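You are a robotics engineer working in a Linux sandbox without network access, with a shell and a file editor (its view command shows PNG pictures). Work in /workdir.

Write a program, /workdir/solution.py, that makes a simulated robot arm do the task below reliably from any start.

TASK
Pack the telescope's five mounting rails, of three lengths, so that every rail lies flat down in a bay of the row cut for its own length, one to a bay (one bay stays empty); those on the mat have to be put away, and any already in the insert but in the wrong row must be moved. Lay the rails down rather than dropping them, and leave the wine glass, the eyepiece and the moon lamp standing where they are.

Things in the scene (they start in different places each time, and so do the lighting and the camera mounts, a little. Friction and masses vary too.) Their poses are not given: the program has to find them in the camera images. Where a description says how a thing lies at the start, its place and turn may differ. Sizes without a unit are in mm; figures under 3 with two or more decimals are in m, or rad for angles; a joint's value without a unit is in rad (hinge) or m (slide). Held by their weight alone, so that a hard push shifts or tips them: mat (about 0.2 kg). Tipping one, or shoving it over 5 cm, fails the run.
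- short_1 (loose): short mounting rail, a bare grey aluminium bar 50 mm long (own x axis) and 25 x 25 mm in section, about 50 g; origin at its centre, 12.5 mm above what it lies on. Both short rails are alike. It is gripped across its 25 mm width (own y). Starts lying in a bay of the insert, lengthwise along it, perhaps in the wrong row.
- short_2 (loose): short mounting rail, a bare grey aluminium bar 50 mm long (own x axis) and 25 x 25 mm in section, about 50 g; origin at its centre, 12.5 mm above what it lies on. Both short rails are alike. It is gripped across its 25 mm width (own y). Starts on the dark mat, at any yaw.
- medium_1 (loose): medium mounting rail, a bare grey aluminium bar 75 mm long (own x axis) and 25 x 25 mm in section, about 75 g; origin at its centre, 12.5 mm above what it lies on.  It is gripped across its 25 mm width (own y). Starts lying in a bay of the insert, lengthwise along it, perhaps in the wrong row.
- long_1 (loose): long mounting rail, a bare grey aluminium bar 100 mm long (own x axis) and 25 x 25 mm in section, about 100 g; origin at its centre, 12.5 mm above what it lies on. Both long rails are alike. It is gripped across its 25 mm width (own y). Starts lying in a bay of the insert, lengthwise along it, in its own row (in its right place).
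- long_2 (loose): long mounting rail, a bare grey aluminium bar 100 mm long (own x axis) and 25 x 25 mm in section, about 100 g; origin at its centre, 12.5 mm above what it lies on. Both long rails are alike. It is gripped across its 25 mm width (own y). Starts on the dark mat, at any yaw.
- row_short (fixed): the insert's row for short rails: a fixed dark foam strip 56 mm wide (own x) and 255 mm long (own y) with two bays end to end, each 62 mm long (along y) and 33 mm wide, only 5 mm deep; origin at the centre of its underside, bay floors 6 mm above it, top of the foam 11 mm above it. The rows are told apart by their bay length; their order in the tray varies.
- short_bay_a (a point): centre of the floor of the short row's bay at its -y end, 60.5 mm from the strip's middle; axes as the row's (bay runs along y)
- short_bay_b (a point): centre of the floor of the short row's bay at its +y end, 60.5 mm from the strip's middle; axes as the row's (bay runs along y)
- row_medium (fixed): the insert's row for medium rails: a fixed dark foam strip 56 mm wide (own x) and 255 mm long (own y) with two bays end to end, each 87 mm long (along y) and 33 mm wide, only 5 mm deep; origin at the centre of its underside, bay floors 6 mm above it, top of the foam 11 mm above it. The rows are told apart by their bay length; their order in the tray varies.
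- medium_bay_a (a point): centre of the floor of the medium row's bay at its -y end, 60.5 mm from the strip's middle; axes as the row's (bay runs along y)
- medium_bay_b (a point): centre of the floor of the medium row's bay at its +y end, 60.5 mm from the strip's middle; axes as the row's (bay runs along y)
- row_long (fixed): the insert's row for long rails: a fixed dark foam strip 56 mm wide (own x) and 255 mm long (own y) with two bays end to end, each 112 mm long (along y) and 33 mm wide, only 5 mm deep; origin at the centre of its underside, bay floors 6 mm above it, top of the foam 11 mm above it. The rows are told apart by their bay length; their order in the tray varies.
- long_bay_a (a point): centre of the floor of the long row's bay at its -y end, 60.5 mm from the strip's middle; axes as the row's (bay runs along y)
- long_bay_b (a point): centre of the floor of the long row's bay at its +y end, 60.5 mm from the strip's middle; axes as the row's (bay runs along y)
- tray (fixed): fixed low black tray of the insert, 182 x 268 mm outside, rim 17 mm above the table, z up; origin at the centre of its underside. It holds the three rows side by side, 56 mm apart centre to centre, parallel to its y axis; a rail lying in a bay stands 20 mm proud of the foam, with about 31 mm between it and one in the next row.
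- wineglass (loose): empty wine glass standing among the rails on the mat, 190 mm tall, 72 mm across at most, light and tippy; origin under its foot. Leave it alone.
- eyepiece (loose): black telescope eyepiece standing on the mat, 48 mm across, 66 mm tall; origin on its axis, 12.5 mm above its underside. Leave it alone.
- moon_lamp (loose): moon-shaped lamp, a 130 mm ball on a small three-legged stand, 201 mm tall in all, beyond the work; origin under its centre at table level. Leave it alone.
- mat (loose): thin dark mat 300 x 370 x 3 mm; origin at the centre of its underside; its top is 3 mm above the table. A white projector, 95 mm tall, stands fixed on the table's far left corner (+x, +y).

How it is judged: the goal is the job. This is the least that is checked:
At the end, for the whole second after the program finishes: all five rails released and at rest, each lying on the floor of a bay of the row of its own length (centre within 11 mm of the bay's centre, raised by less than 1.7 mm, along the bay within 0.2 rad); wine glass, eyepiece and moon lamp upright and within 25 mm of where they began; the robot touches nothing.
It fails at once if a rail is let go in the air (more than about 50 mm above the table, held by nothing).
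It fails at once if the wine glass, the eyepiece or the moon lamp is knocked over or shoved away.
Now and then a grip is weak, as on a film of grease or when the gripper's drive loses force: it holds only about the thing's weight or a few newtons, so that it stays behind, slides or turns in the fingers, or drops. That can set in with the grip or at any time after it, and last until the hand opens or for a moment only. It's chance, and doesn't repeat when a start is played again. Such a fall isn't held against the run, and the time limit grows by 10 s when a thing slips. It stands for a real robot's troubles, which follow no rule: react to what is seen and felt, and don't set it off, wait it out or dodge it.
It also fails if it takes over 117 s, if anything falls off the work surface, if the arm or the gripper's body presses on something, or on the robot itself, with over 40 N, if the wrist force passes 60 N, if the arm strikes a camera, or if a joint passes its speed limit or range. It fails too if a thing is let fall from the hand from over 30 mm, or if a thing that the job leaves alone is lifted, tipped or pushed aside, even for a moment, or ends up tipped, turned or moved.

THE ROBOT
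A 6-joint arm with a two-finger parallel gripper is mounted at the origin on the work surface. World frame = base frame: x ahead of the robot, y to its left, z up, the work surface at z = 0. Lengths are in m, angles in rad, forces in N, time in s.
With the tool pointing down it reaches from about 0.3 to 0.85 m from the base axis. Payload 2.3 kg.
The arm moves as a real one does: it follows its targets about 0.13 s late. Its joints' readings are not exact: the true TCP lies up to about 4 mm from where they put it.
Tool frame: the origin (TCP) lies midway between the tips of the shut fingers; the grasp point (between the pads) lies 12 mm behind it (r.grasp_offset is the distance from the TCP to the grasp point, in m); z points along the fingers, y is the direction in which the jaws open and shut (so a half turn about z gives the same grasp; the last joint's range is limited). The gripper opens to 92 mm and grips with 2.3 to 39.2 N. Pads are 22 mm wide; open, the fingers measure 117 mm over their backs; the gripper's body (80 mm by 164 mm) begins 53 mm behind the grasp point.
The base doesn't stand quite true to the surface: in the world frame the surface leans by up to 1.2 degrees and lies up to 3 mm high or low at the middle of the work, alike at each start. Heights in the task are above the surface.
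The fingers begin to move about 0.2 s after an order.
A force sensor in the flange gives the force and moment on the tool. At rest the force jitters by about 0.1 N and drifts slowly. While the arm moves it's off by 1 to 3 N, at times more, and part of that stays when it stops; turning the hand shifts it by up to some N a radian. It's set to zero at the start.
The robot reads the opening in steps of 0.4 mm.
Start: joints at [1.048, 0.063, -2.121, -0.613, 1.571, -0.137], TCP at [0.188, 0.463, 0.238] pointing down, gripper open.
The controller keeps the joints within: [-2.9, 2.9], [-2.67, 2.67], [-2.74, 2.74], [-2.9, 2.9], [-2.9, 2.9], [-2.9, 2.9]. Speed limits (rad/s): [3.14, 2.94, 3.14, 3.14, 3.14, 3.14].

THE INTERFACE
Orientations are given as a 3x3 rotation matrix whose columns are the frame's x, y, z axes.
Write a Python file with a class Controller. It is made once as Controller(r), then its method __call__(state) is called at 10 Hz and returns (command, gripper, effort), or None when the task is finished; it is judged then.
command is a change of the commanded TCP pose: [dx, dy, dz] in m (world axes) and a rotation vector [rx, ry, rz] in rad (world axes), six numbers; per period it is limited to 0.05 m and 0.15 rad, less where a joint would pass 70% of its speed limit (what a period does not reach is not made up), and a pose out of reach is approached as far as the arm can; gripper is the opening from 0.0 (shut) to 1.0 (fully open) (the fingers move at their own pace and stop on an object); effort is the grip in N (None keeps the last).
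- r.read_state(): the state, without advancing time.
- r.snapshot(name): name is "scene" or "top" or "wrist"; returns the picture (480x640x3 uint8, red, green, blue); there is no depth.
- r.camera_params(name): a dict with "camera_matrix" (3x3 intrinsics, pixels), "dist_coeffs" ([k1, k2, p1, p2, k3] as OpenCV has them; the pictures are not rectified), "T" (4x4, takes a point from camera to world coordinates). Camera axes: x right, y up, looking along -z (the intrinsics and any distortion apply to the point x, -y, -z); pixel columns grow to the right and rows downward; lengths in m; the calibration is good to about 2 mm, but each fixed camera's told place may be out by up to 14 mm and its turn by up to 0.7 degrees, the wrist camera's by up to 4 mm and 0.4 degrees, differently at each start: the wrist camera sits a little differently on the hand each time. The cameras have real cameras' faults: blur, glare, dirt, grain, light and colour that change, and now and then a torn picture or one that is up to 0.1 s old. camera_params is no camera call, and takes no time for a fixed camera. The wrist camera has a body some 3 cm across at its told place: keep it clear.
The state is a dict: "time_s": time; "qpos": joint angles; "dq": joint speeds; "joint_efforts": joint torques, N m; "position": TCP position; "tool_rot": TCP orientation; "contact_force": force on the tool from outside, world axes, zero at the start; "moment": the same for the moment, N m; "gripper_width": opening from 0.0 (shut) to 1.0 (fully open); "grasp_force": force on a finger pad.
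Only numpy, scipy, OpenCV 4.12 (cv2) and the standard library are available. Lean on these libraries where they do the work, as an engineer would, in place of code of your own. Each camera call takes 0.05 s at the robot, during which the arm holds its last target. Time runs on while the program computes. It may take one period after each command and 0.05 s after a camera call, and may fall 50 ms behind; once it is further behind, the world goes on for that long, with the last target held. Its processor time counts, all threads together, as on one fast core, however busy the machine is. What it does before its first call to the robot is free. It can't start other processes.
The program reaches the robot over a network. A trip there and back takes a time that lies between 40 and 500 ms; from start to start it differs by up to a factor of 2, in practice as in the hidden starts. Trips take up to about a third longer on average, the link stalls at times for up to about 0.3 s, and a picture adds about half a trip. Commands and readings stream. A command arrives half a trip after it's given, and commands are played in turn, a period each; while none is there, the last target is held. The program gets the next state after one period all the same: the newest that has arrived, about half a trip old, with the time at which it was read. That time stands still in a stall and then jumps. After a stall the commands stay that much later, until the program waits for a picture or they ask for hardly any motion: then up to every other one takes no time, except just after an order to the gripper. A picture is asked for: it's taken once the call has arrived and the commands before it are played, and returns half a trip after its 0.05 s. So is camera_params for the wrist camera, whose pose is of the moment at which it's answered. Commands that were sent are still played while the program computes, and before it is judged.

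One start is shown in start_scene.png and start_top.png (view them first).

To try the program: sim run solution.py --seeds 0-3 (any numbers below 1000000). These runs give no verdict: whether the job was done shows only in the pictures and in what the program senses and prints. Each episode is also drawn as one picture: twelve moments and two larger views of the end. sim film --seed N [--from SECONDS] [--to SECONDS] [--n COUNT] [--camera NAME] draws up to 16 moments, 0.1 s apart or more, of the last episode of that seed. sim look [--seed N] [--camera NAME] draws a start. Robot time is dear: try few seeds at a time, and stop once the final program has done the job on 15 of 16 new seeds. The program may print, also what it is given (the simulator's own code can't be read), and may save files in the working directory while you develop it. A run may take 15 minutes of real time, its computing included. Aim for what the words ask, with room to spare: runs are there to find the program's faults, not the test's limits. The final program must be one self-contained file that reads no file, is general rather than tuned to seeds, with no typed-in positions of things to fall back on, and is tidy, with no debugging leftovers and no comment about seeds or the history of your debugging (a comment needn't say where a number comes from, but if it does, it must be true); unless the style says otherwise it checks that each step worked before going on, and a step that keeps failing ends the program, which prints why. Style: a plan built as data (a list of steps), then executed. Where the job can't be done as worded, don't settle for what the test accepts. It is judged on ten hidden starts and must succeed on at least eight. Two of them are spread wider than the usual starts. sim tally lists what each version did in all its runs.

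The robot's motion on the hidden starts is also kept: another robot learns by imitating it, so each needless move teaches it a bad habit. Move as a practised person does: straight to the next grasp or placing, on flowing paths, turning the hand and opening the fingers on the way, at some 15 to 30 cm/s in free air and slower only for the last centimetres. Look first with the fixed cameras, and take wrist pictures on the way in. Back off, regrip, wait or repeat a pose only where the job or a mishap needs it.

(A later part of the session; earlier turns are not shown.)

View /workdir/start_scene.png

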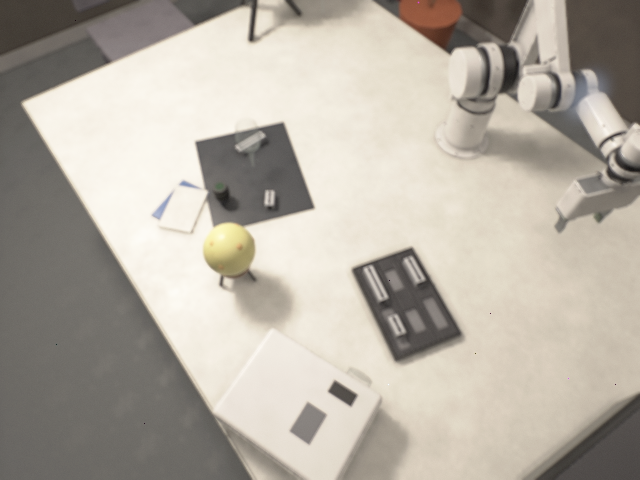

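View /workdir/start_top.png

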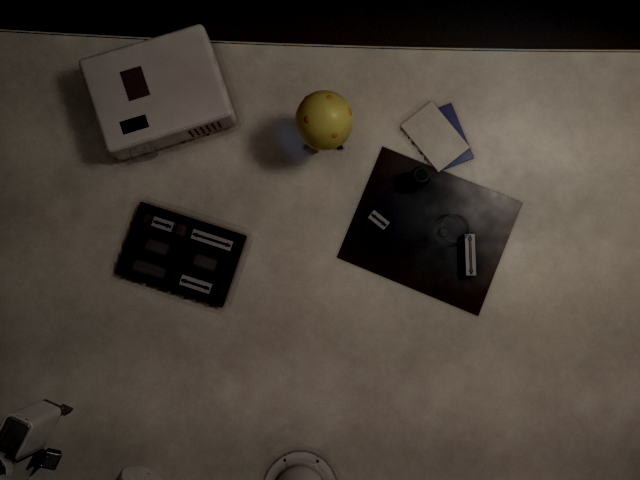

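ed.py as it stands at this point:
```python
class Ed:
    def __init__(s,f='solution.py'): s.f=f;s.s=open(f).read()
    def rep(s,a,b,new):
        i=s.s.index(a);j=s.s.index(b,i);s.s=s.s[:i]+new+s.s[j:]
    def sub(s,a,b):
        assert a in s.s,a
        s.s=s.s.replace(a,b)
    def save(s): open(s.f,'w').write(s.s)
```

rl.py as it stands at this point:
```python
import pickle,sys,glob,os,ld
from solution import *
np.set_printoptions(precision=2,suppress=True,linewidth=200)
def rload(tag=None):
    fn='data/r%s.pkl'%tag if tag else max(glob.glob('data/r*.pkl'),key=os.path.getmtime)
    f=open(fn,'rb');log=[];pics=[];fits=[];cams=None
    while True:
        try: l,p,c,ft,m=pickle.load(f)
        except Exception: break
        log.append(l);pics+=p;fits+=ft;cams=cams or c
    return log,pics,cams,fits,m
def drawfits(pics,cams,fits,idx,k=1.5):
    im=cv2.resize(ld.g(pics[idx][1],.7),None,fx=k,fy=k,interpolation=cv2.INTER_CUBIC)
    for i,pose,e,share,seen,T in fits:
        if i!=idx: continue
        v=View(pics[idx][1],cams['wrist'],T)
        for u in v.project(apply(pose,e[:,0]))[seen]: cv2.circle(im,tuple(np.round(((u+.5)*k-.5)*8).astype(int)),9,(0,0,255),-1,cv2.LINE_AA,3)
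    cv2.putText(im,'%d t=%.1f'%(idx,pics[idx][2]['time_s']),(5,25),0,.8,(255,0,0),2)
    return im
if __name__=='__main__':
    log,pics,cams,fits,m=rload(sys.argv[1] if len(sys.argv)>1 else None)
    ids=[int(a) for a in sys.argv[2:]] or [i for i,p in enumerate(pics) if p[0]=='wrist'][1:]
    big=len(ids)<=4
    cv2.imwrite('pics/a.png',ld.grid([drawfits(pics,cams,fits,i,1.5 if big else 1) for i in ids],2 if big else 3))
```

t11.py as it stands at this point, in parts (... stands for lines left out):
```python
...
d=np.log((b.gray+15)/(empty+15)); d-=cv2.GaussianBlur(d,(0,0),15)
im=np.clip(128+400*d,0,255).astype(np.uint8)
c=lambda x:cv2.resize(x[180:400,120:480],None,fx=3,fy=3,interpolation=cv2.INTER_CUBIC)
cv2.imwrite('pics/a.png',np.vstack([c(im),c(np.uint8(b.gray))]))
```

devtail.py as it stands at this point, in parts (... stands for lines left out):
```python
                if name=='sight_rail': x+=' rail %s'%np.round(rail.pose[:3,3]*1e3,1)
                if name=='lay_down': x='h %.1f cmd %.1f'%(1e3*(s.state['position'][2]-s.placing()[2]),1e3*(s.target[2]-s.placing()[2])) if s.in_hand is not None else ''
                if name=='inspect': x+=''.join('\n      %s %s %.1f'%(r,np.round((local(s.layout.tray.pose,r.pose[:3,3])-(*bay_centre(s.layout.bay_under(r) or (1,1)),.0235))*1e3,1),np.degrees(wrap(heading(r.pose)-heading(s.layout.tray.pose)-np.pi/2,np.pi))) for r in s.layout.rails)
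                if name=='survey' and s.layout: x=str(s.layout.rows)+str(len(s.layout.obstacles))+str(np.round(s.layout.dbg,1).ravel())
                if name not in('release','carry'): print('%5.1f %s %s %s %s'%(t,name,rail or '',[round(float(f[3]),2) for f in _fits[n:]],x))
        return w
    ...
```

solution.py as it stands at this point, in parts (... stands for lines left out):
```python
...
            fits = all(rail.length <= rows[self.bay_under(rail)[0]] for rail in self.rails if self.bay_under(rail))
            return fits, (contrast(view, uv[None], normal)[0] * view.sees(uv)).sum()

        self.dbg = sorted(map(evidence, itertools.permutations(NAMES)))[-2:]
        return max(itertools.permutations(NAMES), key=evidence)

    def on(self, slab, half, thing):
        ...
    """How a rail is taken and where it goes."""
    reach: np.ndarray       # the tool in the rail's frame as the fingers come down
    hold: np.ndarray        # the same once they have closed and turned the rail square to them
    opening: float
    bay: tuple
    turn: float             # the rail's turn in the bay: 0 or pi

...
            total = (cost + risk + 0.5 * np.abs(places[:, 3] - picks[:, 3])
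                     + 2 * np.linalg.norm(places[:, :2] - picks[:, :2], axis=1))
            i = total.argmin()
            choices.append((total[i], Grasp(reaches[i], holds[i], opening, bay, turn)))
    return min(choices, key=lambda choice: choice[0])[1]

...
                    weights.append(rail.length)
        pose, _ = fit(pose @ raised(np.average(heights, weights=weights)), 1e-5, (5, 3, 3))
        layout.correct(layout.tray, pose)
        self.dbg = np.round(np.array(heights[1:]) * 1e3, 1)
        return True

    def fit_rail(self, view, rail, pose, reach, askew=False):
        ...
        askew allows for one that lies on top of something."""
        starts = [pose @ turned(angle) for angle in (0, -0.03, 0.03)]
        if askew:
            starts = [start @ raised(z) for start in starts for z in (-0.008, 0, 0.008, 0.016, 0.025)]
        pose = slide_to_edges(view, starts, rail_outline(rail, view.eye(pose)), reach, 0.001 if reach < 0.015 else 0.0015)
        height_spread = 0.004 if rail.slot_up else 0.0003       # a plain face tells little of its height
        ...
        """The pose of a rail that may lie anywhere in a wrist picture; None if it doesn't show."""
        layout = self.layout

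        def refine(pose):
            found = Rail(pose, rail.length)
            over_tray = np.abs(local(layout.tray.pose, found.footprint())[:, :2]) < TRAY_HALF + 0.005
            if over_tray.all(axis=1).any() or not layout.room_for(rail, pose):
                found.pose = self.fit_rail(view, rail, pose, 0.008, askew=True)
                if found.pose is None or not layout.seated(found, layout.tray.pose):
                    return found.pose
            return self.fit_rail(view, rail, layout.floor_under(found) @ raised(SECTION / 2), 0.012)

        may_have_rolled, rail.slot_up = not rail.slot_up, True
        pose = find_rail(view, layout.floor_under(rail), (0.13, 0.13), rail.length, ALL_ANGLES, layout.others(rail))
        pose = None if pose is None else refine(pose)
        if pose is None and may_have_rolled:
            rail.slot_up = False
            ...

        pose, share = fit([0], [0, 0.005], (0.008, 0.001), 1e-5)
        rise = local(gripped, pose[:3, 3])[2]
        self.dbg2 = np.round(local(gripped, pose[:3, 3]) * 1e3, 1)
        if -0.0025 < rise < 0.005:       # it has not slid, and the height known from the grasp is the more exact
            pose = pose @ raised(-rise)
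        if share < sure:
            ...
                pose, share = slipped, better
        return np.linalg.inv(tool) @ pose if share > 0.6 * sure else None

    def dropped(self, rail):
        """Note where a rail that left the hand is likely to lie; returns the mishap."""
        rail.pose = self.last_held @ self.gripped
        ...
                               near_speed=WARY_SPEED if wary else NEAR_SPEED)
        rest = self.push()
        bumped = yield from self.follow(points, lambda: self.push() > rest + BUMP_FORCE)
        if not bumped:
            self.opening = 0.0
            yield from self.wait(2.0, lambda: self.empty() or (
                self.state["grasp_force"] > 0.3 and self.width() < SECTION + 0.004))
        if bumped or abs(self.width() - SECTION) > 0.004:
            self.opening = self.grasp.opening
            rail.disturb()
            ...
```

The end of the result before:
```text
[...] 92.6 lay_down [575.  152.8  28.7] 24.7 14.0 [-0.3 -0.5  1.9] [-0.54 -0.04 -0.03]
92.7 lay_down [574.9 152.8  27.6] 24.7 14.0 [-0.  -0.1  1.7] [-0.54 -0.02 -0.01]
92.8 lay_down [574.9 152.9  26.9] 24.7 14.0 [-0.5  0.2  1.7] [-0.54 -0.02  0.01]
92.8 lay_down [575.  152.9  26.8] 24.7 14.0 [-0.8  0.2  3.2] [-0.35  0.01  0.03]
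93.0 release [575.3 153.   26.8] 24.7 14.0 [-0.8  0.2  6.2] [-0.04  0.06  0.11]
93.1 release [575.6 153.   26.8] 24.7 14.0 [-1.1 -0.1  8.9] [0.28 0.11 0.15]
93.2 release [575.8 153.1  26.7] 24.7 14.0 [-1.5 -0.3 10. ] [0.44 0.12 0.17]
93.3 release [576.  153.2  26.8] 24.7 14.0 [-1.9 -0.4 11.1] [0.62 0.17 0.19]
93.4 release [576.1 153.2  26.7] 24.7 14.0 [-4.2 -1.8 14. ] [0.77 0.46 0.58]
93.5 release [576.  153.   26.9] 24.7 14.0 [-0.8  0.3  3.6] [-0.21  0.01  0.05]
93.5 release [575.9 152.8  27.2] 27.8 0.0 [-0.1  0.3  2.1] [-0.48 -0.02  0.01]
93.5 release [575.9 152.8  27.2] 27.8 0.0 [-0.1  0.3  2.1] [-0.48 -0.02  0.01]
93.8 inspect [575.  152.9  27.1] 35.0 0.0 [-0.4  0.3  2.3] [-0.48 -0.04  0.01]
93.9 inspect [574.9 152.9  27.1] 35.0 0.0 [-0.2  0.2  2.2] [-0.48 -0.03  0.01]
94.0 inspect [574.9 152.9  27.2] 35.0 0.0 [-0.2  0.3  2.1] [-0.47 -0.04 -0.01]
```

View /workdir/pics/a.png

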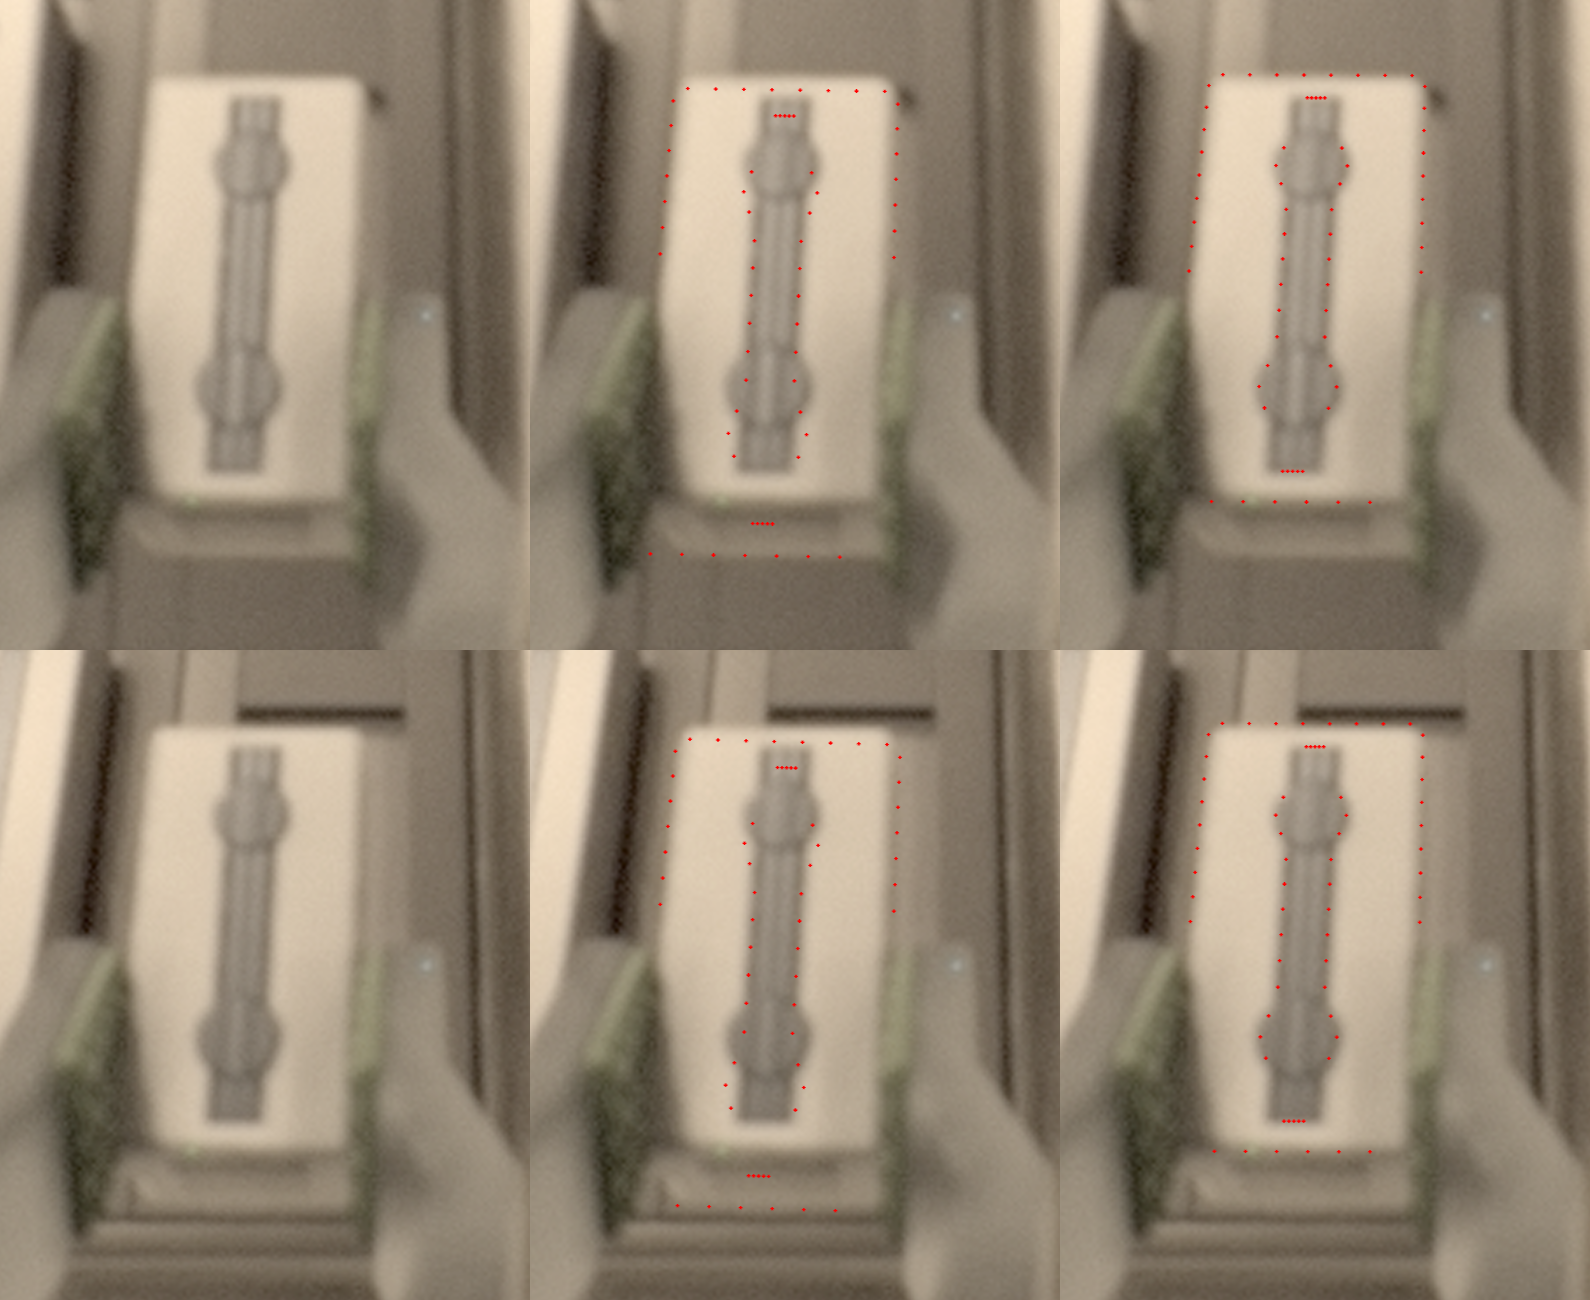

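```bash
cd /workdir && cp data/r17394.pkl data/r1a.pkl && python3 - <<'E'
from ed import Ed
e=Ed()
e.sub('''    opening: float
    bay: tuple''','''    skew: float             # the angle by which they turn it
    opening: float
    bay: tuple''')
e.sub("Grasp(reaches[i], holds[i], opening, bay, turn)","Grasp(reaches[i], holds[i], skew, opening, bay, turn)")
e.rep("        if not bumped:\n            self.opening = 0.0","        if bumped or abs",'''        if not bumped:
            yield from self.close()
            if self.grasp.skew and not (yield from self.wait(PERIOD, lambda: self.width() < SECTION + 0.0007)):
                yield from self.square_up()
''')
e.sub('''    def dropped(self, rail):''','''    def close(self):
        self.opening = 0.0
        yield from self.wait(2.0, lambda: self.empty() or self.state["grasp_force"] > (
            0.3 if self.width() < SECTION + 0.004 else 0.7 * GRIP_FORCE))

    def square_up(self):
        """A rail taken askew may wedge between the edges of the pads, and would slide once it comes free
        in the air: ease off, turn square to it and close again."""
        width = self.width()
        turn = -np.sign(self.grasp.skew) * min((width - SECTION) / PAD_WIDTH, 0.15) * np.eye(6)[3]
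        self.opening = width + 0.008
        yield from self.wait(0.3)
        if clearance((self.target + turn)[None], self.layout.balls())[0] > 0.008:
            yield from self.follow(self.target + np.outer((0.5, 1), turn))
        yield from self.wait(2.0, lambda: self.width() > width + 0.003)
        yield from self.close()

    def dropped(self, rail):''')
e.sub('''            starts = [start @ raised(z) for start in starts for z in (-0.008, 0, 0.008, 0.016, 0.025)]''',
'''            starts = [start @ frame((0, 0, z), (0, pitch, 0)) for start in starts
                      for z in (-0.008, 0, 0.008, 0.016, 0.025) for pitch in (0, -0.28, 0.28)]''')
e.sub("< TRAY_HALF + 0.005\n            if over_tray","< TRAY_HALF + 0.012\n            if over_tray")
e.save()
E
cat > t14.py <<'E'
from rl import *
import solution,time
log,pics,cams,fits,m=rload('1a')
a=View(pics[1][1],cams['top']);L=Layout(a,View(pics[2][1],cams['scene']))
tray=[f for f in fits if f[0]==9][-2][1];L.correct(L.tray,tray)
C=Controller.__new__(Controller);C.layout=L
fe=solution.fit_edges;rec=[]
def f(v,s,e,*a,**k):
    p,sh=fe(v,s,e,*a,**k);rec.append((cur,p,e,sh,v.sees(v.project(apply(p,e[:,0]))),v.T));return p,sh
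solution.fit_edges=f
o=[]
for cur,k,xy,su in ((4,1,(438,256),True),(7,1,(400,235),False),(10,2,(431,285),True),(11,2,(431,285),True),(13,2,(405,260),False),(17,3,(370,290),True)):
    st=pics[cur][2];tool=tool_frame(st);v=View(pics[cur][1],cams['wrist'],tool@m);hand=hand_solids(tool,st['gripper_width']*.092)
    r=L.rails[k];old=r.pose;r.pose=frame((xy[0]/1e3,xy[1]/1e3,.01));r.slot_up=su;v.hide(hand);n=len(rec);t=time.process_time()
    p=C.fit_fallen_rail(v,hand,r);r.pose=old
    print(cur,[round(float(x[3]),2) for x in rec[n:]],r.slot_up,None if p is None else (np.round(local(tray,p[:3,3])*1e3,1),np.degrees(Rotation.from_matrix((np.linalg.inv(tray)@p)[:3,:3]).as_euler('ZYX'))),round(time.process_time()-t,2))
    o.append(drawfits(pics,cams,rec[-1:],cur,2.5)[350:950,500:1100])
cv2.imwrite('pics/a.png',ld.grid(o,3))
E
python3 t14.py
```

View /workdir/pics/a.png

```text
4 [0.51] True None 0.08
7 [0.54, 0.53] False (array([-117.2,   -0.4,   12.5]), array([82.56,  0.  ,  0.  ])) 1.52
10 [0.63] True (array([-130.3,   27.9,   15.2]), array([-1.29,  0.  ,  0.  ])) 0.22
11 [0.61] True (array([-130.3,   28. ,   14.8]), array([-1.02,  0.  ,  0.  ])) 0.05
13 [0.52, 0.48] False (array([-122.1,   29. ,   19.1]), array([ -0.97, -16.2 ,   0.77])) 1.29
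17 [0.67] True (array([-173. ,   50.6,   12.1]), array([14.86,  0.  ,  0.  ])) 0.1
```

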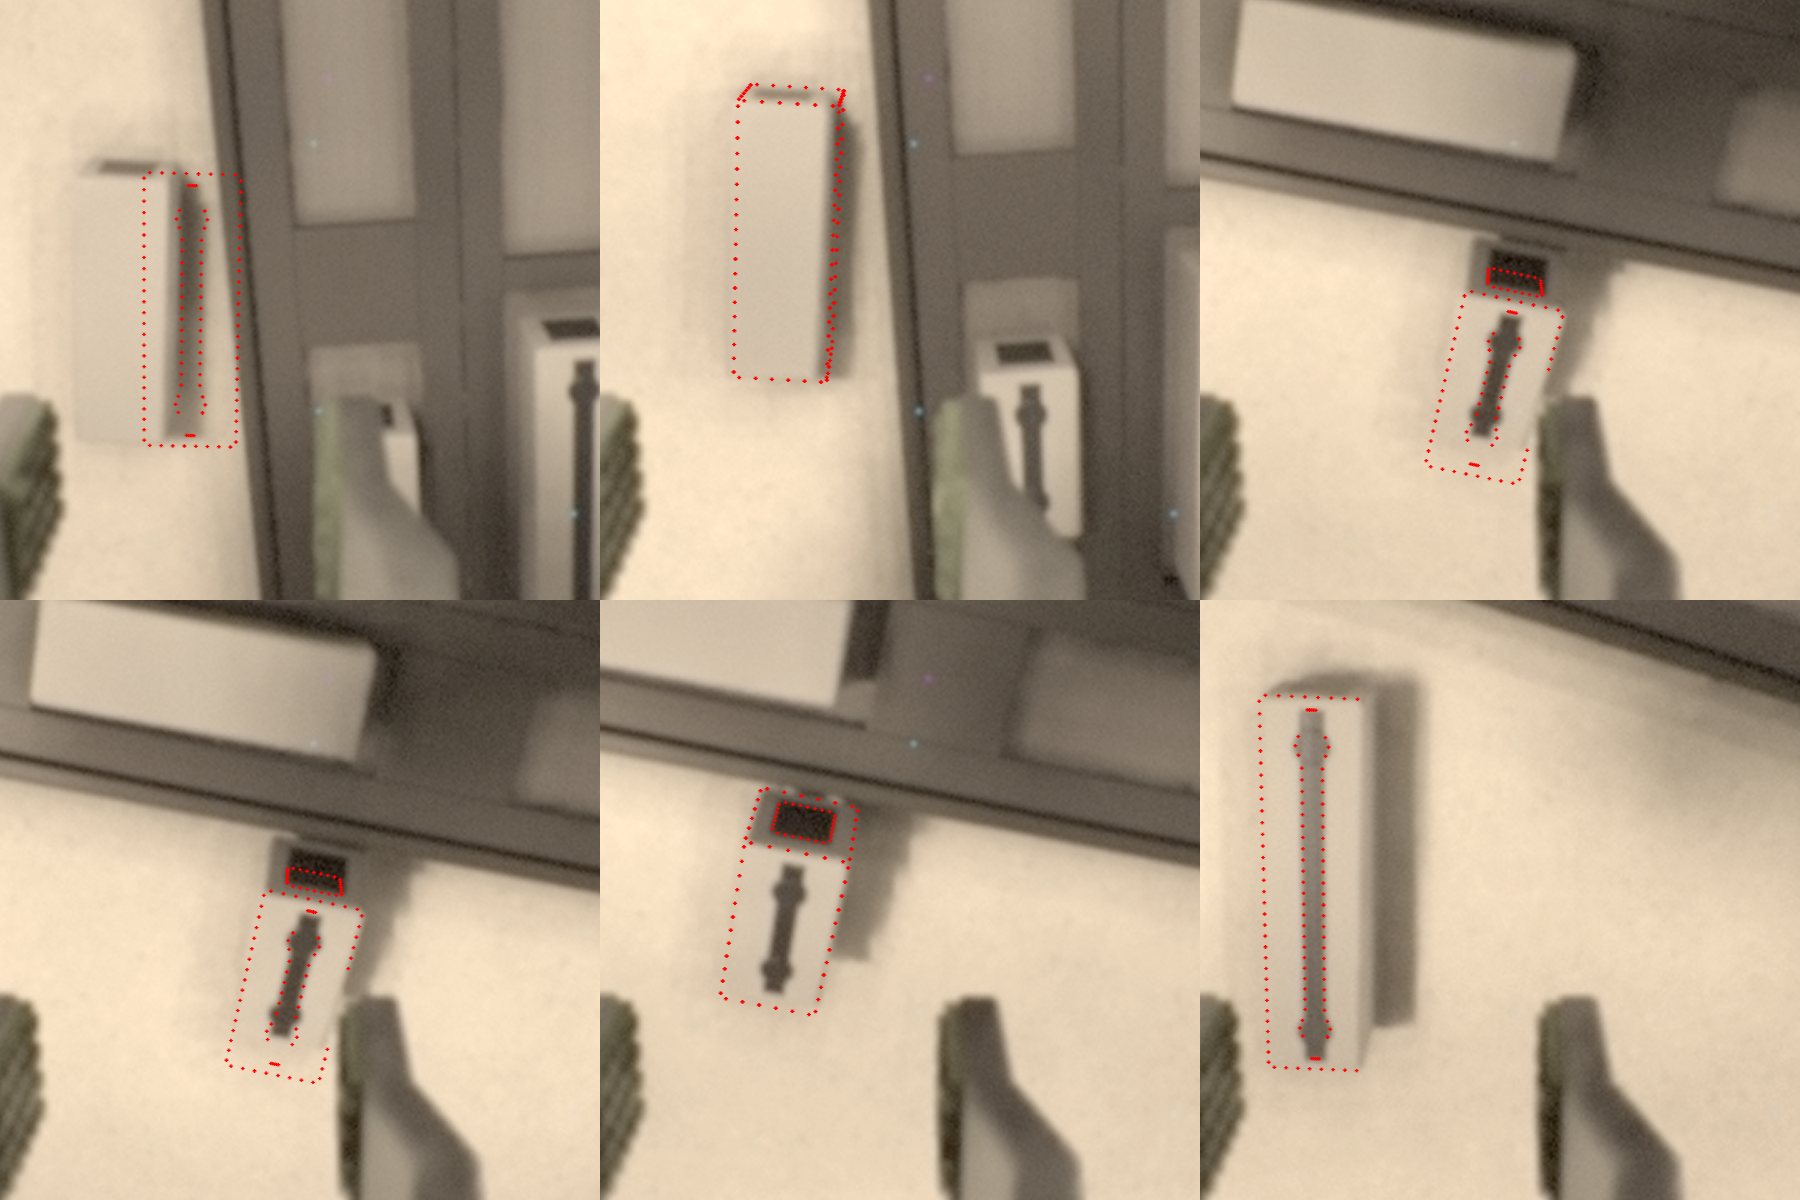

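```bash
cd /workdir && python3 - <<'E'
from ed import Ed
e=Ed()
e.rep("        def refine(pose):","        may_have_rolled",'''        def lies_free(pose, margin):
            footprint = local(layout.tray.pose, Rail(pose, rail.length).footprint())[:, :2]
            return box_distance(footprint, TRAY_HALF).min() > margin and pose[2, 2] > 0.995 and layout.room_for(rail, pose)

        def refine(pose):
            if not lies_free(pose, 0.02):
                pose = self.fit_rail(view, rail, pose, 0.008, askew=True)
                if pose is None or not (lies_free(pose, 0.002) or layout.seated(Rail(pose, rail.length), layout.tray.pose)):
                    return pose
            return self.fit_rail(view, rail, layout.floor_under(Thing(pose)) @ raised(SECTION / 2), 0.012)

''')
e.sub("        self.dbg = sorted(map(evidence, itertools.permutations(NAMES)))[-2:]\n","")
e.sub("        self.dbg = np.round(np.array(heights[1:]) * 1e3, 1)\n","")
e.sub("        self.dbg2 = np.round(local(gripped, pose[:3, 3]) * 1e3, 1)\n","")
e.save()
d=Ed('devtail.py');d.sub("+str(np.round(s.layout.dbg,1).ravel())","");d.save()
E
python3 t14.py; awk 'length>125{print FILENAME": "FNR": "length}' solution.py; python3 -m pyflakes solution.py 2>&1 | head; sed -n 300,475p solution.py
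```

```bash
cd /workdir && sed -n 730,830p solution.py; sed -n 955,1250p solution.py
```

```text
4 [0.51] True None 0.09
7 [0.54, 0.57] False (array([-117.9,   -3.5,    9.7]), array([83.41, 25.86,  2.12])) 2.2
10 [0.83] True (array([-122.5,   27.7,   16.9]), array([  0.78, -18.99,  -1.52])) 0.1
11 [0.86] True (array([-122.3,   28. ,   16.9]), array([  0.84, -18.93,  -1.38])) 0.09
13 [0.75] True (array([-123.7,   29.1,   12.6]), array([ -0.69, -18.02,   1.63])) 0.09
17 [0.67] True (array([-173. ,   50.6,   12.1]), array([14.86,  0.  ,  0.  ])) 0.06
solution.py: 287: 131
solution.py: 754: 130
solution.py: 774: 130
    solids = [corners((-0.02, 0, -0.085), (0.046, 0.1, 0.01))]
    for side in (-1, 1):
        solids.append(corners((0, side * (opening / 2 + 0.004), -0.013), (0.011, 0.004, 0.013)))
        solids.append(corners((0, side * (opening / 2 + 0.0065), -0.045), (0.011, 0.0065, 0.02)))
        solids.append(corners((0, side * (opening / 2 + 0.02), -0.07), (0.014, 0.02, 0.006)))
    return [apply(tool, solid) for solid in solids]


def edges_in_picture(view, pose, edges):
    """Pixels of the edge elements and the unit normals that point to their bright side."""
    uv = view.project(apply(pose, edges[:, 0]))
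    along = view.project(apply(pose, edges[:, 0] + 0.0005 * edges[:, 1])) - uv
    along /= np.linalg.norm(along, axis=1, keepdims=True) + 1e-9
    return uv, np.stack([along[:, 1], -along[:, 0]], axis=1)


def contrast(view, uv, normal):
    """How clearly the picture steps up along the normal, from -1 to 1."""
    bright, dark = view.sample(uv + 1.5 * normal), view.sample(uv - 1.5 * normal)
    return (bright - dark) / (np.abs(bright - dark) + 2.0 + 0.05 * (bright + dark))


def slide_to_edges(view, starts, edges, reach, step, in_view=0.4):
    """Of the given poses, each shifted within its own xy plane, the one that matches best.
    edges is an outline, or a function from a pose to one; at least the share in_view should show."""
    outline_at = edges if callable(edges) else lambda _, fixed=edges: fixed
    ticks = [np.arange(-round(r / step), round(r / step) + 1) * step for r in np.broadcast_to(reach, 2)]
    shifts = np.array(list(itertools.product(*ticks)), np.float32)
    best, best_score = starts[0], -np.inf
    for pose in starts:
        edges = outline_at(pose)
        uv, normal = edges_in_picture(view, pose, edges)
        slopes = np.array([view.project(apply(pose, edges[:, 0] + 0.001 * axis)) - uv for axis in np.eye(3)[:2]])
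        moved = np.float32(uv) + np.tensordot(shifts, np.float32(slopes / 0.001), 1)
        seen = view.sees(moved)
        scores = (np.maximum(contrast(view, moved, np.float32(normal)), 0) * seen).sum(axis=1)
        scores = scores / np.maximum(seen.sum(axis=1), in_view * len(edges))
        if scores.max() > best_score:
            best, best_score = pose @ frame((*shifts[scores.argmax()], 0)), scores.max()
    return best


def fit_edges(view, start, edges, spread, reaches, groups=(1,)):
    """Refine a pose on the picture's edges; spread is its prior uncertainty (3 shifts, 3 turns).
    Light and blur may also move the edges of each group by about a pixel toward one side.
    Returns the pose and the share of the visible outline that the picture confirms."""
    groups = np.array([np.broadcast_to(group, len(edges)) for group in groups], float).T

    def pose_of(x):
        return start @ frame(*np.split(x[:6] * spread, 2))

    def misfit(x):
        return ((view.project(apply(pose_of(x), edges[:, 0])) - found) * normal).sum(axis=1) + groups @ x[6:]

    x, unit = np.zeros(6 + groups.shape[1]), np.eye(6 + groups.shape[1])
    for reach in reaches:
        uv, normal = edges_in_picture(view, pose_of(x), edges)
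        uv += (groups @ x[6:])[:, None] * normal
        offsets = np.arange(-reach - 0.5, reach + 0.6, 0.5)
        line = uv[:, None] + offsets[:, None] * normal[:, None]
        bright, dark = (view.sample(line + side * normal[:, None]) for side in (0.75, -0.75))
        slope = 200 * (bright - dark) / (bright + dark + 10)
        peak = 1 + (slope * (1 - 0.4 * (offsets / reach) ** 2))[:, 1:-1].argmax(axis=1)
        before, at, after = (slope[np.arange(len(uv)), peak + i] for i in (-1, 0, 1))
        shift = offsets[peak] + np.clip(0.25 * (after - before) / np.maximum(2 * at - before - after, 1e-3), -0.5, 0.5)
        found = uv + shift[:, None] * normal
        weight = np.maximum(contrast(view, found[None], normal)[0], 0) * view.sees(uv)
        for _ in range(3):      # robustly weighted Gauss-Newton steps
            r = misfit(x)
            J = np.stack([(misfit(x + 0.01 * e) - r) / 0.01 for e in unit], axis=1)
            w = weight / (1 + (r / max(0.3 * reach, 1.2)) ** 2)
            x = x - np.linalg.solve(J.T @ (w[:, None] * J) + unit, J.T @ (w * r) + x)
    confirmed = (np.abs(misfit(x)) < 1.4) & (weight > 0.15)
    return pose_of(x), confirmed.sum() / max(view.sees(uv).sum(), 0.3 * len(edges))


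def turned_maps(flat, area, step, angles):
    """A plan view of an area turned by each angle, with the function from a cell to its pose."""
    middle = (np.array(flat.shape) - 1) / 2
    for angle in angles:
        turn = turned(angle)[:2, :2]
        centre = np.ceil(np.abs(turn.T) @ middle)
        warp = np.c_[turn, middle - turn @ centre][::-1][:, [1, 0, 2]]
        image = cv2.warpAffine(flat, warp, tuple((2 * centre[::-1] + 1).astype(int)),
                               flags=cv2.INTER_LINEAR | cv2.WARP_INVERSE_MAP, borderValue=float(flat.mean()))
        yield image, lambda cell: area @ turned(angle) @ frame((*((cell - centre) * step), 0))


def find_dark_slab(view, half, height, step=0.005):
    """The pose of a dark rectangular slab on the table, and the share of its outline seen."""
    table, (a, b) = frame(WORK_CENTRE, TABLE_LEAN), np.round(half / step).astype(int)
    matches = []
    for image, pose_at in turned_maps(view.plan_view(table, WORK_HALF, step), table, step, np.radians(range(-90, 90, 3))):
        score = 0
        for axis, reach, side in ((0, a, (2 * b + 1, 1)), (1, b, (1, 2 * a + 1))):
            ahead, behind = np.roll(image, -2, axis), np.roll(image, 2, axis)
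            rise = cv2.blur((ahead - behind) / (np.abs(ahead - behind) + 2 + 0.1 * (ahead + behind)), side)
            score = score + np.roll(rise, -reach, axis) - np.roll(rise, reach, axis)
        _, top, _, cell = cv2.minMaxLoc(score)
        matches.append((top, pose_at(np.array(cell[::-1]))))
    _, pose = max(matches, key=lambda match: match[0])
    return fit_edges(view, pose, dark_slab_outline(half, height, view.eye(pose)), FLAT_SPREAD, (7, 5, 4, 3))


def rail_template(length, step):
    """A rail's top face on a dark ground, rows along its length."""
    x, y = (np.abs(np.arange(-4 * n - 1.5, 4 * n + 2) * step / 4) for n in np.round(rail_half(length)[:2] / step) + 2)
    x, y = x[:, None], y[None, :]
    face = (x < length / 2) & (y < SECTION / 2)
    slot = (x < length / 2 - SLOT_INSET) & (y < SLOT_HALF)
    holes = np.hypot(x - length / 2 + HOLE_INSET, y) < HOLE_RADIUS
    fine = cv2.GaussianBlur((face & ~slot & ~holes).astype(np.float32), (0, 0), 2.4)
    return cv2.resize(fine, None, fx=0.25, fy=0.25, interpolation=cv2.INTER_AREA)


def find_rail(view, area, half, length, angles, others, step=0.002):
    """The likeliest pose of a rail lying on an area, clear of the other rails; None if there is none."""
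    template = rail_template(length, step)
    top = area @ raised(SECTION)
    flat = view.plan_view(top, half, step)
    matches = []
    for image, pose_at in turned_maps(flat, top, step, angles):
        image += np.indices(image.shape).sum(axis=0) % 2     # correlation is undefined on even areas
        face = cv2.matchTemplate(image[3:-3, 3:-3], template[3:-3, 3:-3], cv2.TM_CCOEFF_NORMED)
        score = (2 * face + np.maximum(cv2.matchTemplate(image, template, cv2.TM_CCOEFF_NORMED), 0.3)) / 3
        for cell in np.argwhere((score > 0.6) & (score == cv2.dilate(score, np.ones((15, 9), np.uint8)))):
            matches.append((score[tuple(cell)], pose_at(cell + np.array(template.shape) // 2) @ raised(-SECTION / 2)))
    for _, pose in sorted(matches, key=lambda match: -match[0]):
        if view.sees(view.project(pose[:3, 3])) and not any(other.covers(pose[:3, 3], 0.009) for other in others):
            return pose
    return None


def strongest(score, area, step):
    """The pose on an area at which a score over its plan view is highest, and that score."""
    _, top, _, cell = cv2.minMaxLoc(score)
    return area @ frame((*((cell[::-1] - (np.array(score.shape) - 1) / 2) * step), 0)), top


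def find_change(before, after, area, half, known, step=0.004):
    """Where on an area two pictures from one place differ most, away from the known solids;
    None if they hardly differ."""
    after.hide(known, margin=6)
    change = (after.gray - before.gray * np.median(after.gray / (before.gray + 1))) * (1 - after.hidden)
    change = cv2.GaussianBlur(np.abs(change - cv2.GaussianBlur(change, (0, 0), 6)), (0, 0), 6)
    spot, size = strongest(after.plan_view(area, half, step, change), area, step)
    return spot if size > 0.04 * np.median(after.gray) else None


def find_round(view, area, half, rings, step):
    """Where on an area a round thing stands, and how clearly it shows (up to 1)."""
    rim = round(max(radius for _, radius, _ in rings) / step) + 4
    x, y = np.meshgrid(*[np.arange(-rim, rim + 1, dtype=np.float32)] * 2)
    r = np.hypot(x, y) + 1e-6
    score = 0
    for z, radius, colour in rings:
        image = cv2.GaussianBlur(cv2.transform(view.rgb, np.float32([colour])), (0, 0), 1.0)
        flat = view.plan_view(area @ raised(z), np.add(half, rim * step), step, image)
        gx, gy = cv2.Sobel(flat, -1, 1, 0), cv2.Sobel(flat, -1, 0, 1)
        size = np.hypot(gx, gy)
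        size += 3 * np.median(size) + 2
        ring = np.exp(-0.5 * (r - radius / step) ** 2)
        for g, d in ((gx, x), (gy, y)):
            score = score - cv2.filter2D(g / size, -1, ring * d / r / ring.sum())[rim:-rim, rim:-rim]
    return strongest(score / len(rings), area, step)


# ---------------------------------------------------------------- the layout

@dataclass(eq=False)
class Thing:
    pose: np.ndarray
    balls: list = ()


@dataclass(eq=False)
```

```text


@dataclass
class Grasp:
    """How a rail is taken and where it goes."""
    reach: np.ndarray       # the tool in the rail's frame as the fingers come down
    hold: np.ndarray        # the same once they have closed and turned the rail square to them
    skew: float             # the angle by which they turn it
    opening: float
    bay: tuple
    turn: float             # the rail's turn in the bay: 0 or pi


def choose_grasp(layout, rail, start):
    """The grasp and bay that keep best clear of the obstacles with the least turning and leaning.
    Beside an obstacle the hand may lean along the rail, take it off centre or come in askew;
    a rail that fell against the tray is taken higher up."""
    in_tray, balls = layout.in_tray(rail), layout.balls()
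    spare = rail.length / 2 - 0.016
    flips, leans, offsets, lifts = np.array(list(itertools.product(
        (0, np.pi), np.radians([0, 10, -10, 20, -20, 30, -30, 40, -40]),
        spare * np.array([0, 0.3, -0.3, 0.7, -0.7]), (0, 0.008) if rail.disturbed else (0,)))).T
    heights = (0.006 if in_tray else 0.004) + 0.005 * np.abs(leans) + lifts
    spots = np.array([frame((offset, 0, height)) for offset, height in zip(offsets, heights)])
    hands = np.array([turned(flip) @ frame(rotvec=(0, lean, 0)) @ POINT_DOWN @ raised(0.006) for flip, lean in zip(flips, leans)])
    holds = spots @ hands

    def way_in(poses):
        ends = waypoint(poses)
        return ends, hazard(np.array([above(ends, height) for height in (0, KNEE, 0.055, HOVER)]), balls).max(axis=0)

    placings = [(bay, turn, *way_in(layout.rest_in(bay) @ turned(turn) @ holds))
                for bay, turn in itertools.product(layout.free_bays(rail), (0, np.pi))]
    boxes = [(other.pose, rail_half(other.length)) for other in layout.others(rail)]
    boxes.append((layout.tray.pose, (*TRAY_HALF, TRAY_RIM - 0.001)))
    choices = []
    for skew in (0.0,) if in_tray else (0.0, 0.25, -0.25, 0.48, -0.48, 0.68, -0.68):
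        if skew and not layout.room_for(rail, rail.pose @ turned(skew)):
            continue
        opening = (BAY_OPENING if in_tray else PICK_OPENING) + 0.03 * abs(skew)
        reaches = spots @ turned(skew) @ hands
        picks, cost = way_in(rail.pose @ reaches)
        cost += 2 * np.abs(leans) + 150 * np.abs(offsets) + 400 * lifts + 2 * bool(skew) + 3 * abs(skew)
        cost += 0.5 * np.abs(picks[:, 3] - start[3])
        tips = np.array([(x, side * (opening / 2 + y), 0, 1) for x in (-0.011, 0, 0.011) for y in (0, 0.008) for side in (-1, 1)])
        for pose, half in [] if rail.lost else boxes:
            points = (tips @ (np.linalg.inv(pose) @ rail.pose @ reaches).transpose(0, 2, 1))[..., :3]
            cost += 2000 * np.maximum(0.004 - box_distance(points, half).min(axis=1), 0)
        for bay, turn, places, risk in placings:
            total = (cost + risk + 0.5 * np.abs(places[:, 3] - picks[:, 3])
                     + 2 * np.linalg.norm(places[:, :2] - picks[:, :2], axis=1))
            i = total.argmin()
            choices.append((total[i], Grasp(reaches[i], holds[i], skew, opening, bay, turn)))
    return min(choices, key=lambda choice: choice[0])[1]


def choose_hover(end, balls, doubt, load=None, lowest=HOVER):
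    """The waypoint above a grasp or placing from which the wrist picture is taken."""
    options = list(itertools.product(lowest + np.array([0, 0.03, 0.06, 0.1]), (0, 0.02, -0.02, 0.04, -0.04)))
    hovers = np.array([above(end, height, side) for height, side in options])
    halfway = (hovers + above(end, KNEE)) / 2
    cost = (hazard(hovers, balls, load, 0.022 + doubt) + hazard(halfway, balls, load, 0.022)
            + [25 * height + 20 * abs(side) for height, side in options])
    return hovers[cost.argmin()]


# ---------------------------------------------------------------- the plan

@dataclass
class Step:
    action: str             # the name of a Controller method
    rail: Rail = None


MOVE = ("approach", "sight_rail", "grip", "carry", "sight_bay", "lay_down", "release")


def make_plan(layout):
    """Move the rails that are not packed: first a fallen one, then those in the tray, which may block a bay."""
    loose = [rail for rail in layout.rails if not layout.packed(rail)]
    loose.sort(key=lambda rail: (not layout.free_bays(rail), not rail.disturbed, not layout.in_tray(rail),
                                 np.linalg.norm(rail.pose[:2, 3] - layout.tray.pose[:2, 3])))
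    return [Step(action, rail) for rail in loose for action in MOVE] + [Step("inspect")]


class Controller:
    def __init__(self, r):
        self.r = r
        self.cameras = {name: r.camera_params(name) for name in ("top", "scene", "wrist")}
        self.state = r.read_state()
        self.mount = np.linalg.inv(tool_frame(self.state)) @ self.cameras["wrist"]["T"]
        self.home = self.target = waypoint(tool_frame(self.state))
        self.opening = FULL_OPENING
        self.layout = self.grasp = None
        self.first_view = None      # from above, before anything was moved
        self.start_places = []      # the rails' corners then, in that camera's frame
        self.gripped = None         # the held rail's pose in the tool frame as it was gripped,
        self.in_hand = None         # and as last seen
        self.last_held = None       # the tool's pose when the rail was last felt
        self.snags = Counter()      # how often each rail failed to go down into its bay
        self.way_out = []           # waypoints back up from where the fingers went down
                    heights.append(local(pose, seen[:3, 3])[2] - BAY_FLOOR - SECTION / 2)
                    weights.append(rail.length)
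        pose, _ = fit(pose @ raised(np.average(heights, weights=weights)), 1e-5, (5, 3, 3))
        layout.correct(layout.tray, pose)
        return True

    def fit_rail(self, view, rail, pose, reach, askew=False):
        """A rail's pose from a wrist picture, searched near a given one; None if it doesn't show there.
        askew allows for one that lies on top of something."""
        starts = [pose @ turned(angle) for angle in (0, -0.03, 0.03)]
        if askew:
            starts = [start @ frame((0, 0, z), (0, pitch, 0)) for start in starts
                      for z in (-0.008, 0, 0.008, 0.016, 0.025) for pitch in (0, -0.28, 0.28)]
        pose = slide_to_edges(view, starts, rail_outline(rail, view.eye(pose)), reach, 0.001 if reach < 0.015 else 0.0015)
        height_spread = 0.004 if rail.slot_up else 0.0003       # a plain face tells little of its height
        spread = (0.003, 0.003, 0.008, 0.08, 0.12, 0.05) if askew else (0.003, 0.003, height_spread, 1e-5, 1e-5, 0.05)
        pose, share = fit_edges(view, pose, rail_outline(rail, view.eye(pose)), spread, (5, 4, 3, 2))
        return pose if share > (0.6 if rail.slot_up else 0.33) else None

    def fit_fallen_rail(self, view, hand, rail):
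        """The pose of a rail that may lie anywhere in a wrist picture; None if it doesn't show."""
        layout = self.layout

        def lies_free(pose, margin):
            footprint = local(layout.tray.pose, Rail(pose, rail.length).footprint())[:, :2]
            return box_distance(footprint, TRAY_HALF).min() > margin and pose[2, 2] > 0.995 and layout.room_for(rail, pose)

        def refine(pose):
            if not lies_free(pose, 0.02):
                pose = self.fit_rail(view, rail, pose, 0.008, askew=True)
                if pose is None or not (lies_free(pose, 0.002) or layout.seated(Rail(pose, rail.length), layout.tray.pose)):
                    return pose
            return self.fit_rail(view, rail, layout.floor_under(Thing(pose)) @ raised(SECTION / 2), 0.012)

        may_have_rolled, rail.slot_up = not rail.slot_up, True
        pose = find_rail(view, layout.floor_under(rail), (0.13, 0.13), rail.length, ALL_ANGLES, layout.others(rail))
        pose = None if pose is None else refine(pose)
        if pose is None and may_have_rolled:
            rail.slot_up = False
            pose = refine(self.find_plain_rail(view, hand, rail))
        return pose

    def find_plain_rail(self, view, hand, rail):
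        """The likeliest pose, near where it is thought to be, of a rail that has rolled off its base."""
        layout = self.layout
        slabs = [apply(slab.pose, corners((0, 0, height / 2), (*half, height / 2)))
                 for slab, half, height in ((layout.tray, TRAY_HALF, TRAY_RIM), (layout.mat, MAT_HALF, MAT_TOP))
                 if not layout.on(slab, half, rail)]
        view.hide(hand + slabs + [other.solid() for other in layout.others(rail)])
        starts = [layout.floor_under(rail) @ raised(SECTION / 2) @ turned(angle) for angle in ALL_ANGLES]
        pose = slide_to_edges(view, starts, lambda start: rail_outline(rail, view.eye(start)), 0.03, 0.0015, in_view=0.85)
        view.hide(hand)
        return pose

    def fit_held_rail(self, view, tool, rail):
        """The held rail's pose in the tool frame, even if it slid or turned; None if it doesn't show."""
        gripped = tool @ self.gripped
        pads = local(gripped, apply(tool, (0, 0, -0.006)))
        jam = 0.03 + max(self.width() - SECTION, 0) / PAD_WIDTH        # how far it may sit askew between the pads
        sure = 0.7 if rail.slot_up else 0.4

        def fit(pitches, drops, reach, pitch_spread):
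            starts = [gripped @ frame(pads, (0, pitch, 0)) @ turned(yaw) @ frame((0, 0, -drop) - pads)
                      for pitch in pitches for drop in drops for yaw in (0, jam, -jam)]
            start = slide_to_edges(view, starts, rail_outline(rail, view.eye(gripped)), reach, 0.001)
            spread = 0.003, 0.001, 0.003, 1e-5, pitch_spread, 0.6 * jam
            return fit_edges(view, start, rail_outline(rail, view.eye(start)), spread, (5, 3, 2))

        pose, share = fit([0], [0, 0.005], (0.008, 0.001), 1e-5)
        rise = local(gripped, pose[:3, 3])[2]
        if -0.0025 < rise < 0.005:       # it has not slid, and the height known from the grasp is the more exact
            pose = pose @ raised(-rise)
        if share < sure:
            slipped, better = fit(np.arange(-1.2, 1.21, 0.1), (-0.004, 0, 0.004, 0.008), (0.012, 0), 0.1)
            if better > share + 0.15:
                pose, share = slipped, better
        return np.linalg.inv(tool) @ pose if share > 0.6 * sure else None

    def close(self):
        self.opening = 0.0
        yield from self.wait(2.0, lambda: self.empty() or self.state["grasp_force"] > (
            0.3 if self.width() < SECTION + 0.004 else 0.7 * GRIP_FORCE))

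    def square_up(self):
        """A rail taken askew may wedge between the edges of the pads, and would slide once it comes free
        in the air: ease off, turn square to it and close again."""
        width = self.width()
        turn = -np.sign(self.grasp.skew) * min((width - SECTION) / PAD_WIDTH, 0.15) * np.eye(6)[3]
        self.opening = width + 0.008
        yield from self.wait(0.3)
        if clearance((self.target + turn)[None], self.layout.balls())[0] > 0.008:
            yield from self.follow(self.target + np.outer((0.5, 1), turn))
        yield from self.wait(2.0, lambda: self.width() > width + 0.003)
        yield from self.close()

    def dropped(self, rail):
        """Note where a rail that left the hand is likely to lie; returns the mishap."""
        rail.pose = self.last_held @ self.gripped
        rail.pose = self.layout.floor_under(rail) @ raised(SECTION / 2)
        rail.disturb()
        return Mishap(f"the {rail} slipped out of the hand", rail)

    def watch_grip(self):
        if not self.empty():
            self.last_held = tool_frame(self.state)
        return self.empty()

    # ------------------------------------------------------------ the steps

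    def survey(self, _):
        """Find everything with the fixed cameras, and the wrist camera's true place from the fingers."""
        view, tool, _ = self.wrist_view()
        edges = fingers_outline(self.width())
        seen = slide_to_edges(view, [tool @ raised(z) for z in (-0.004, -0.002, 0, 0.002, 0.004)], edges, 0.008, 0.0008)
        seen, share = fit_edges(view, seen, edges, (0.003, 0.003, 0.003, 0.004, 0.004, 0.004), (4, 3, 2))
        if share > 0.45:
            self.mount = np.linalg.inv(seen) @ view.T
        self.first_view, scene = (View(self.r.snapshot(name), self.cameras[name]) for name in ("top", "scene"))
        self.layout = Layout(self.first_view, scene)
        self.start_places = [local(self.first_view.T, rail.solid()) for rail in self.layout.rails]

    def approach(self, rail):
        layout = self.layout
        if not layout.free_bays(rail):
            raise Hopeless(f"no bay is free for the {rail}")
        self.grasp = choose_grasp(layout, rail, self.target)
        doubt = 0.006 if layout.anchored else 0.02
        hover = choose_hover(waypoint(rail.pose @ self.grasp.reach), layout.balls(), doubt, lowest=HOVER + 0.04 * rail.lost)
        yield from self.travel(hover, opening=self.grasp.opening, doubt=doubt)
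        yield from self.wait(SETTLE)

    def sight_rail(self, rail):
        """Find the rail exactly, from above it."""
        layout = self.layout
        for _ in range(2):
            view, _, hand = self.wrist_view()
            tray_fits = layout.in_tray(rail) and self.fit_tray(view, hand)
            view.hide(hand)
            if rail.disturbed:
                pose = self.fit_fallen_rail(view, hand, rail)
            else:
                pose = self.fit_rail(view, rail, rail.pose, 0.009 if tray_fits else 0.018 if layout.anchored else 0.032)
            if pose is not None:
                break
        else:
            raise Mishap(f"the {rail} is not where it was expected", rail, ("search",))
        expected = rail.pose
        if not (rail.disturbed or layout.in_tray(rail)):
            layout.correct(rail, pose)
        if abs(wrap(heading(pose) - heading(expected))) > np.pi / 2:
            pose = pose @ turned(np.pi)
        rail.pose, rail.lost = pose, False
        if rail.disturbed:
            rail.disturbed = not layout.seated(rail, layout.tray.pose)
            if layout.packed(rail):
                raise Mishap(f"the {rail} fell into a bay of its row", rail)
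            if np.linalg.norm(pose[:2, 3] - expected[:2, 3]) > 0.03 or abs(wrap(heading(pose) - heading(expected))) > 0.4:
                raise Mishap(f"the {rail} came to lie elsewhere", rail)
            self.grasp = choose_grasp(layout, rail, self.target)
            self.opening = self.grasp.opening
            if abs(waypoint(pose @ self.grasp.reach)[3] - self.target[3]) > 0.6:
                raise Mishap(f"the {rail} has to be taken from another side", rail)

    def grip(self, rail):
        wary = rail.disturbed and self.layout.on(self.layout.tray, TRAY_HALF + 0.06, rail) or not rail.slot_up
        points = self.way_down(waypoint(rail.pose @ self.grasp.reach), slow_end=0.018,
                               near_speed=WARY_SPEED if wary else NEAR_SPEED)
        rest = self.push()
        bumped = yield from self.follow(points, lambda: self.push() > rest + BUMP_FORCE)
        if not bumped:
            yield from self.close()
            if self.grasp.skew and not (yield from self.wait(PERIOD, lambda: self.width() < SECTION + 0.0007)):
                yield from self.square_up()
        if bumped or abs(self.width() - SECTION) > 0.004:
            self.opening = self.grasp.opening
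            rail.disturb()
            yield from self.wait(0.0 if bumped else 0.4)
            raise Mishap(f"the fingers did not close on the {rail}", rail, () if rail.slot_up else ("search",))
        self.last_held = tool_frame(self.state)
        shortfall = self.state["position"][2] - self.target[2]
        self.gripped = self.in_hand = np.linalg.inv(raised(shortfall) @ self.grasp.hold)

    def placing(self):
        return waypoint(self.layout.rest_in(self.grasp.bay) @ turned(self.grasp.turn) @ np.linalg.inv(self.in_hand))

    def carry(self, rail):
        load = self.in_hand, rail.length
        doubt = 0.0 if self.layout.tray_seen else 0.008
        hover = choose_hover(self.placing(), self.layout.balls(), doubt, load)
        if (yield from self.travel(hover, load, self.watch_grip, doubt=doubt)):
            raise self.dropped(rail)
        yield from self.wait(SETTLE)

    def sight_bay(self, rail):
        """Find the bay exactly, and how the rail sits in the hand."""
        for _ in range(2):
            view, tool, hand = self.wrist_view()
            if self.watch_grip():
                raise self.dropped(rail)
            view.hide(hand, margin=2)
            in_hand = self.fit_held_rail(view, tool, rail)
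            self.in_hand = self.gripped if in_hand is None else in_hand
            rail.pose = tool @ self.in_hand
            if self.fit_tray(view, hand + [rail.solid()], rail) and in_hand is not None:
                break
        if not self.layout.tray_seen:
            raise Mishap("the wrist camera does not show the tray", rail, MOVE[4:])
        gap, strain = clearance(self.placing()[None], self.layout.balls())
        if gap < 0.003 or strain > 0.1 or abs(self.placing()[4]) > 0.9:
            self.in_hand = self.gripped     # the hand cannot make up for the slip; the floor has to level the rail

    def lay_down(self, rail):
        """Lower the rail into its bay, ever slower, until the floor is felt."""
        end, width, pushes = self.placing(), self.width(), [self.push()]
        rises = 0.001 * np.outer(TOUCH_HEIGHTS, np.eye(6)[2])
        points = self.way_down(end + rises[0], slow_end=0.012, end_speed=0.02)
        for point in np.vstack([points, points[-1] + rises[1:] - rises[0]]):
            if self.watch_grip():
                raise self.dropped(rail)
            height = self.state["position"][2] - end[2]
            if self.push() > np.median(pushes[-8:]) + TOUCH_FORCE * (1 if height < 0.003 else 2.5):
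                break
            if height > 0.003:
                pushes.append(self.push())
            if height > 0.008 and self.width() < width - 0.001:
                raise Mishap(f"the {rail} turned between the fingers", rail, MOVE[3:])
            yield self.command(point)
        if height > 0.0035:
            self.snags[rail] += 1
            remedy = MOVE[3:] if self.snags[rail] % 2 else ("let_go",)
            raise Mishap(f"the {rail} met something {1000 * height:.0f} mm above the floor of the bay", rail, remedy)

    def release(self, rail):
        self.opening = RELEASE_OPENING
        yield self.command(self.target + (0, 0, max(self.state["position"][2] - self.target[2], 0), 0, 0, 0))
        if not (yield from self.wait(2.0, lambda: self.width() > SECTION + 0.004)):
            raise Hopeless("the fingers do not open")
        rail.pose, rail.disturbed = self.layout.rest_in(self.grasp.bay) @ turned(self.grasp.turn), False

    def let_go(self, rail):
        """Release a rail where it touches down, to take it anew."""
        yield from self.release(rail)
        rail.disturb()

    def search(self, rail):
        """Look from above, with the arm out of the way, for what has changed; if nothing has,
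        the rail lies where one lay at the start, and the guess stands."""
        layout = self.layout
        yield from self.travel(self.home)
        view = View(self.r.snapshot("top"), self.cameras["top"], layout.camera.pose)
        known = [other.solid() for other in layout.others(rail)] + [apply(view.T, solid) for solid in self.start_places]
        spot = find_change(self.first_view, view, layout.floor_under(rail) @ raised(SECTION / 2), (0.25, 0.25), known)
        if spot is not None:
            rail.pose = spot
        rail.slot_up = False
        rail.disturb()

    def inspect(self, _):
        """Rise from the tray and check that every rail is down in its bay."""
        layout = self.layout
        lookout = layout.tray.pose @ frame((0, 0, 0.16), (0, 0, np.pi / 2)) @ POINT_DOWN
        lookouts = waypoint(np.array([lookout, lookout @ turned(np.pi)]))
        cost = hazard(lookouts, layout.balls()) + np.abs(lookouts[:, 3] - self.target[3])
        yield from self.travel(lookouts[cost.argmin()])
        yield from self.wait(SETTLE)
        doubtful = list(layout.rails)
        for _ in range(3):
            view, _, hand = self.wrist_view()
            self.fit_tray(view, hand)
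            view.hide(hand)
            for rail in list(doubtful):
                pose = self.fit_rail(view, rail, rail.pose, 0.009)
                if pose is not None and layout.seated(Rail(pose, rail.length), layout.tray.pose):
                    rail.pose = pose
                    doubtful.remove(rail)
            if not doubtful:
                return
        doubtful[0].disturb()
        raise Mishap(f"the {doubtful[0]} does not lie flat in its bay", doubtful[0])
```

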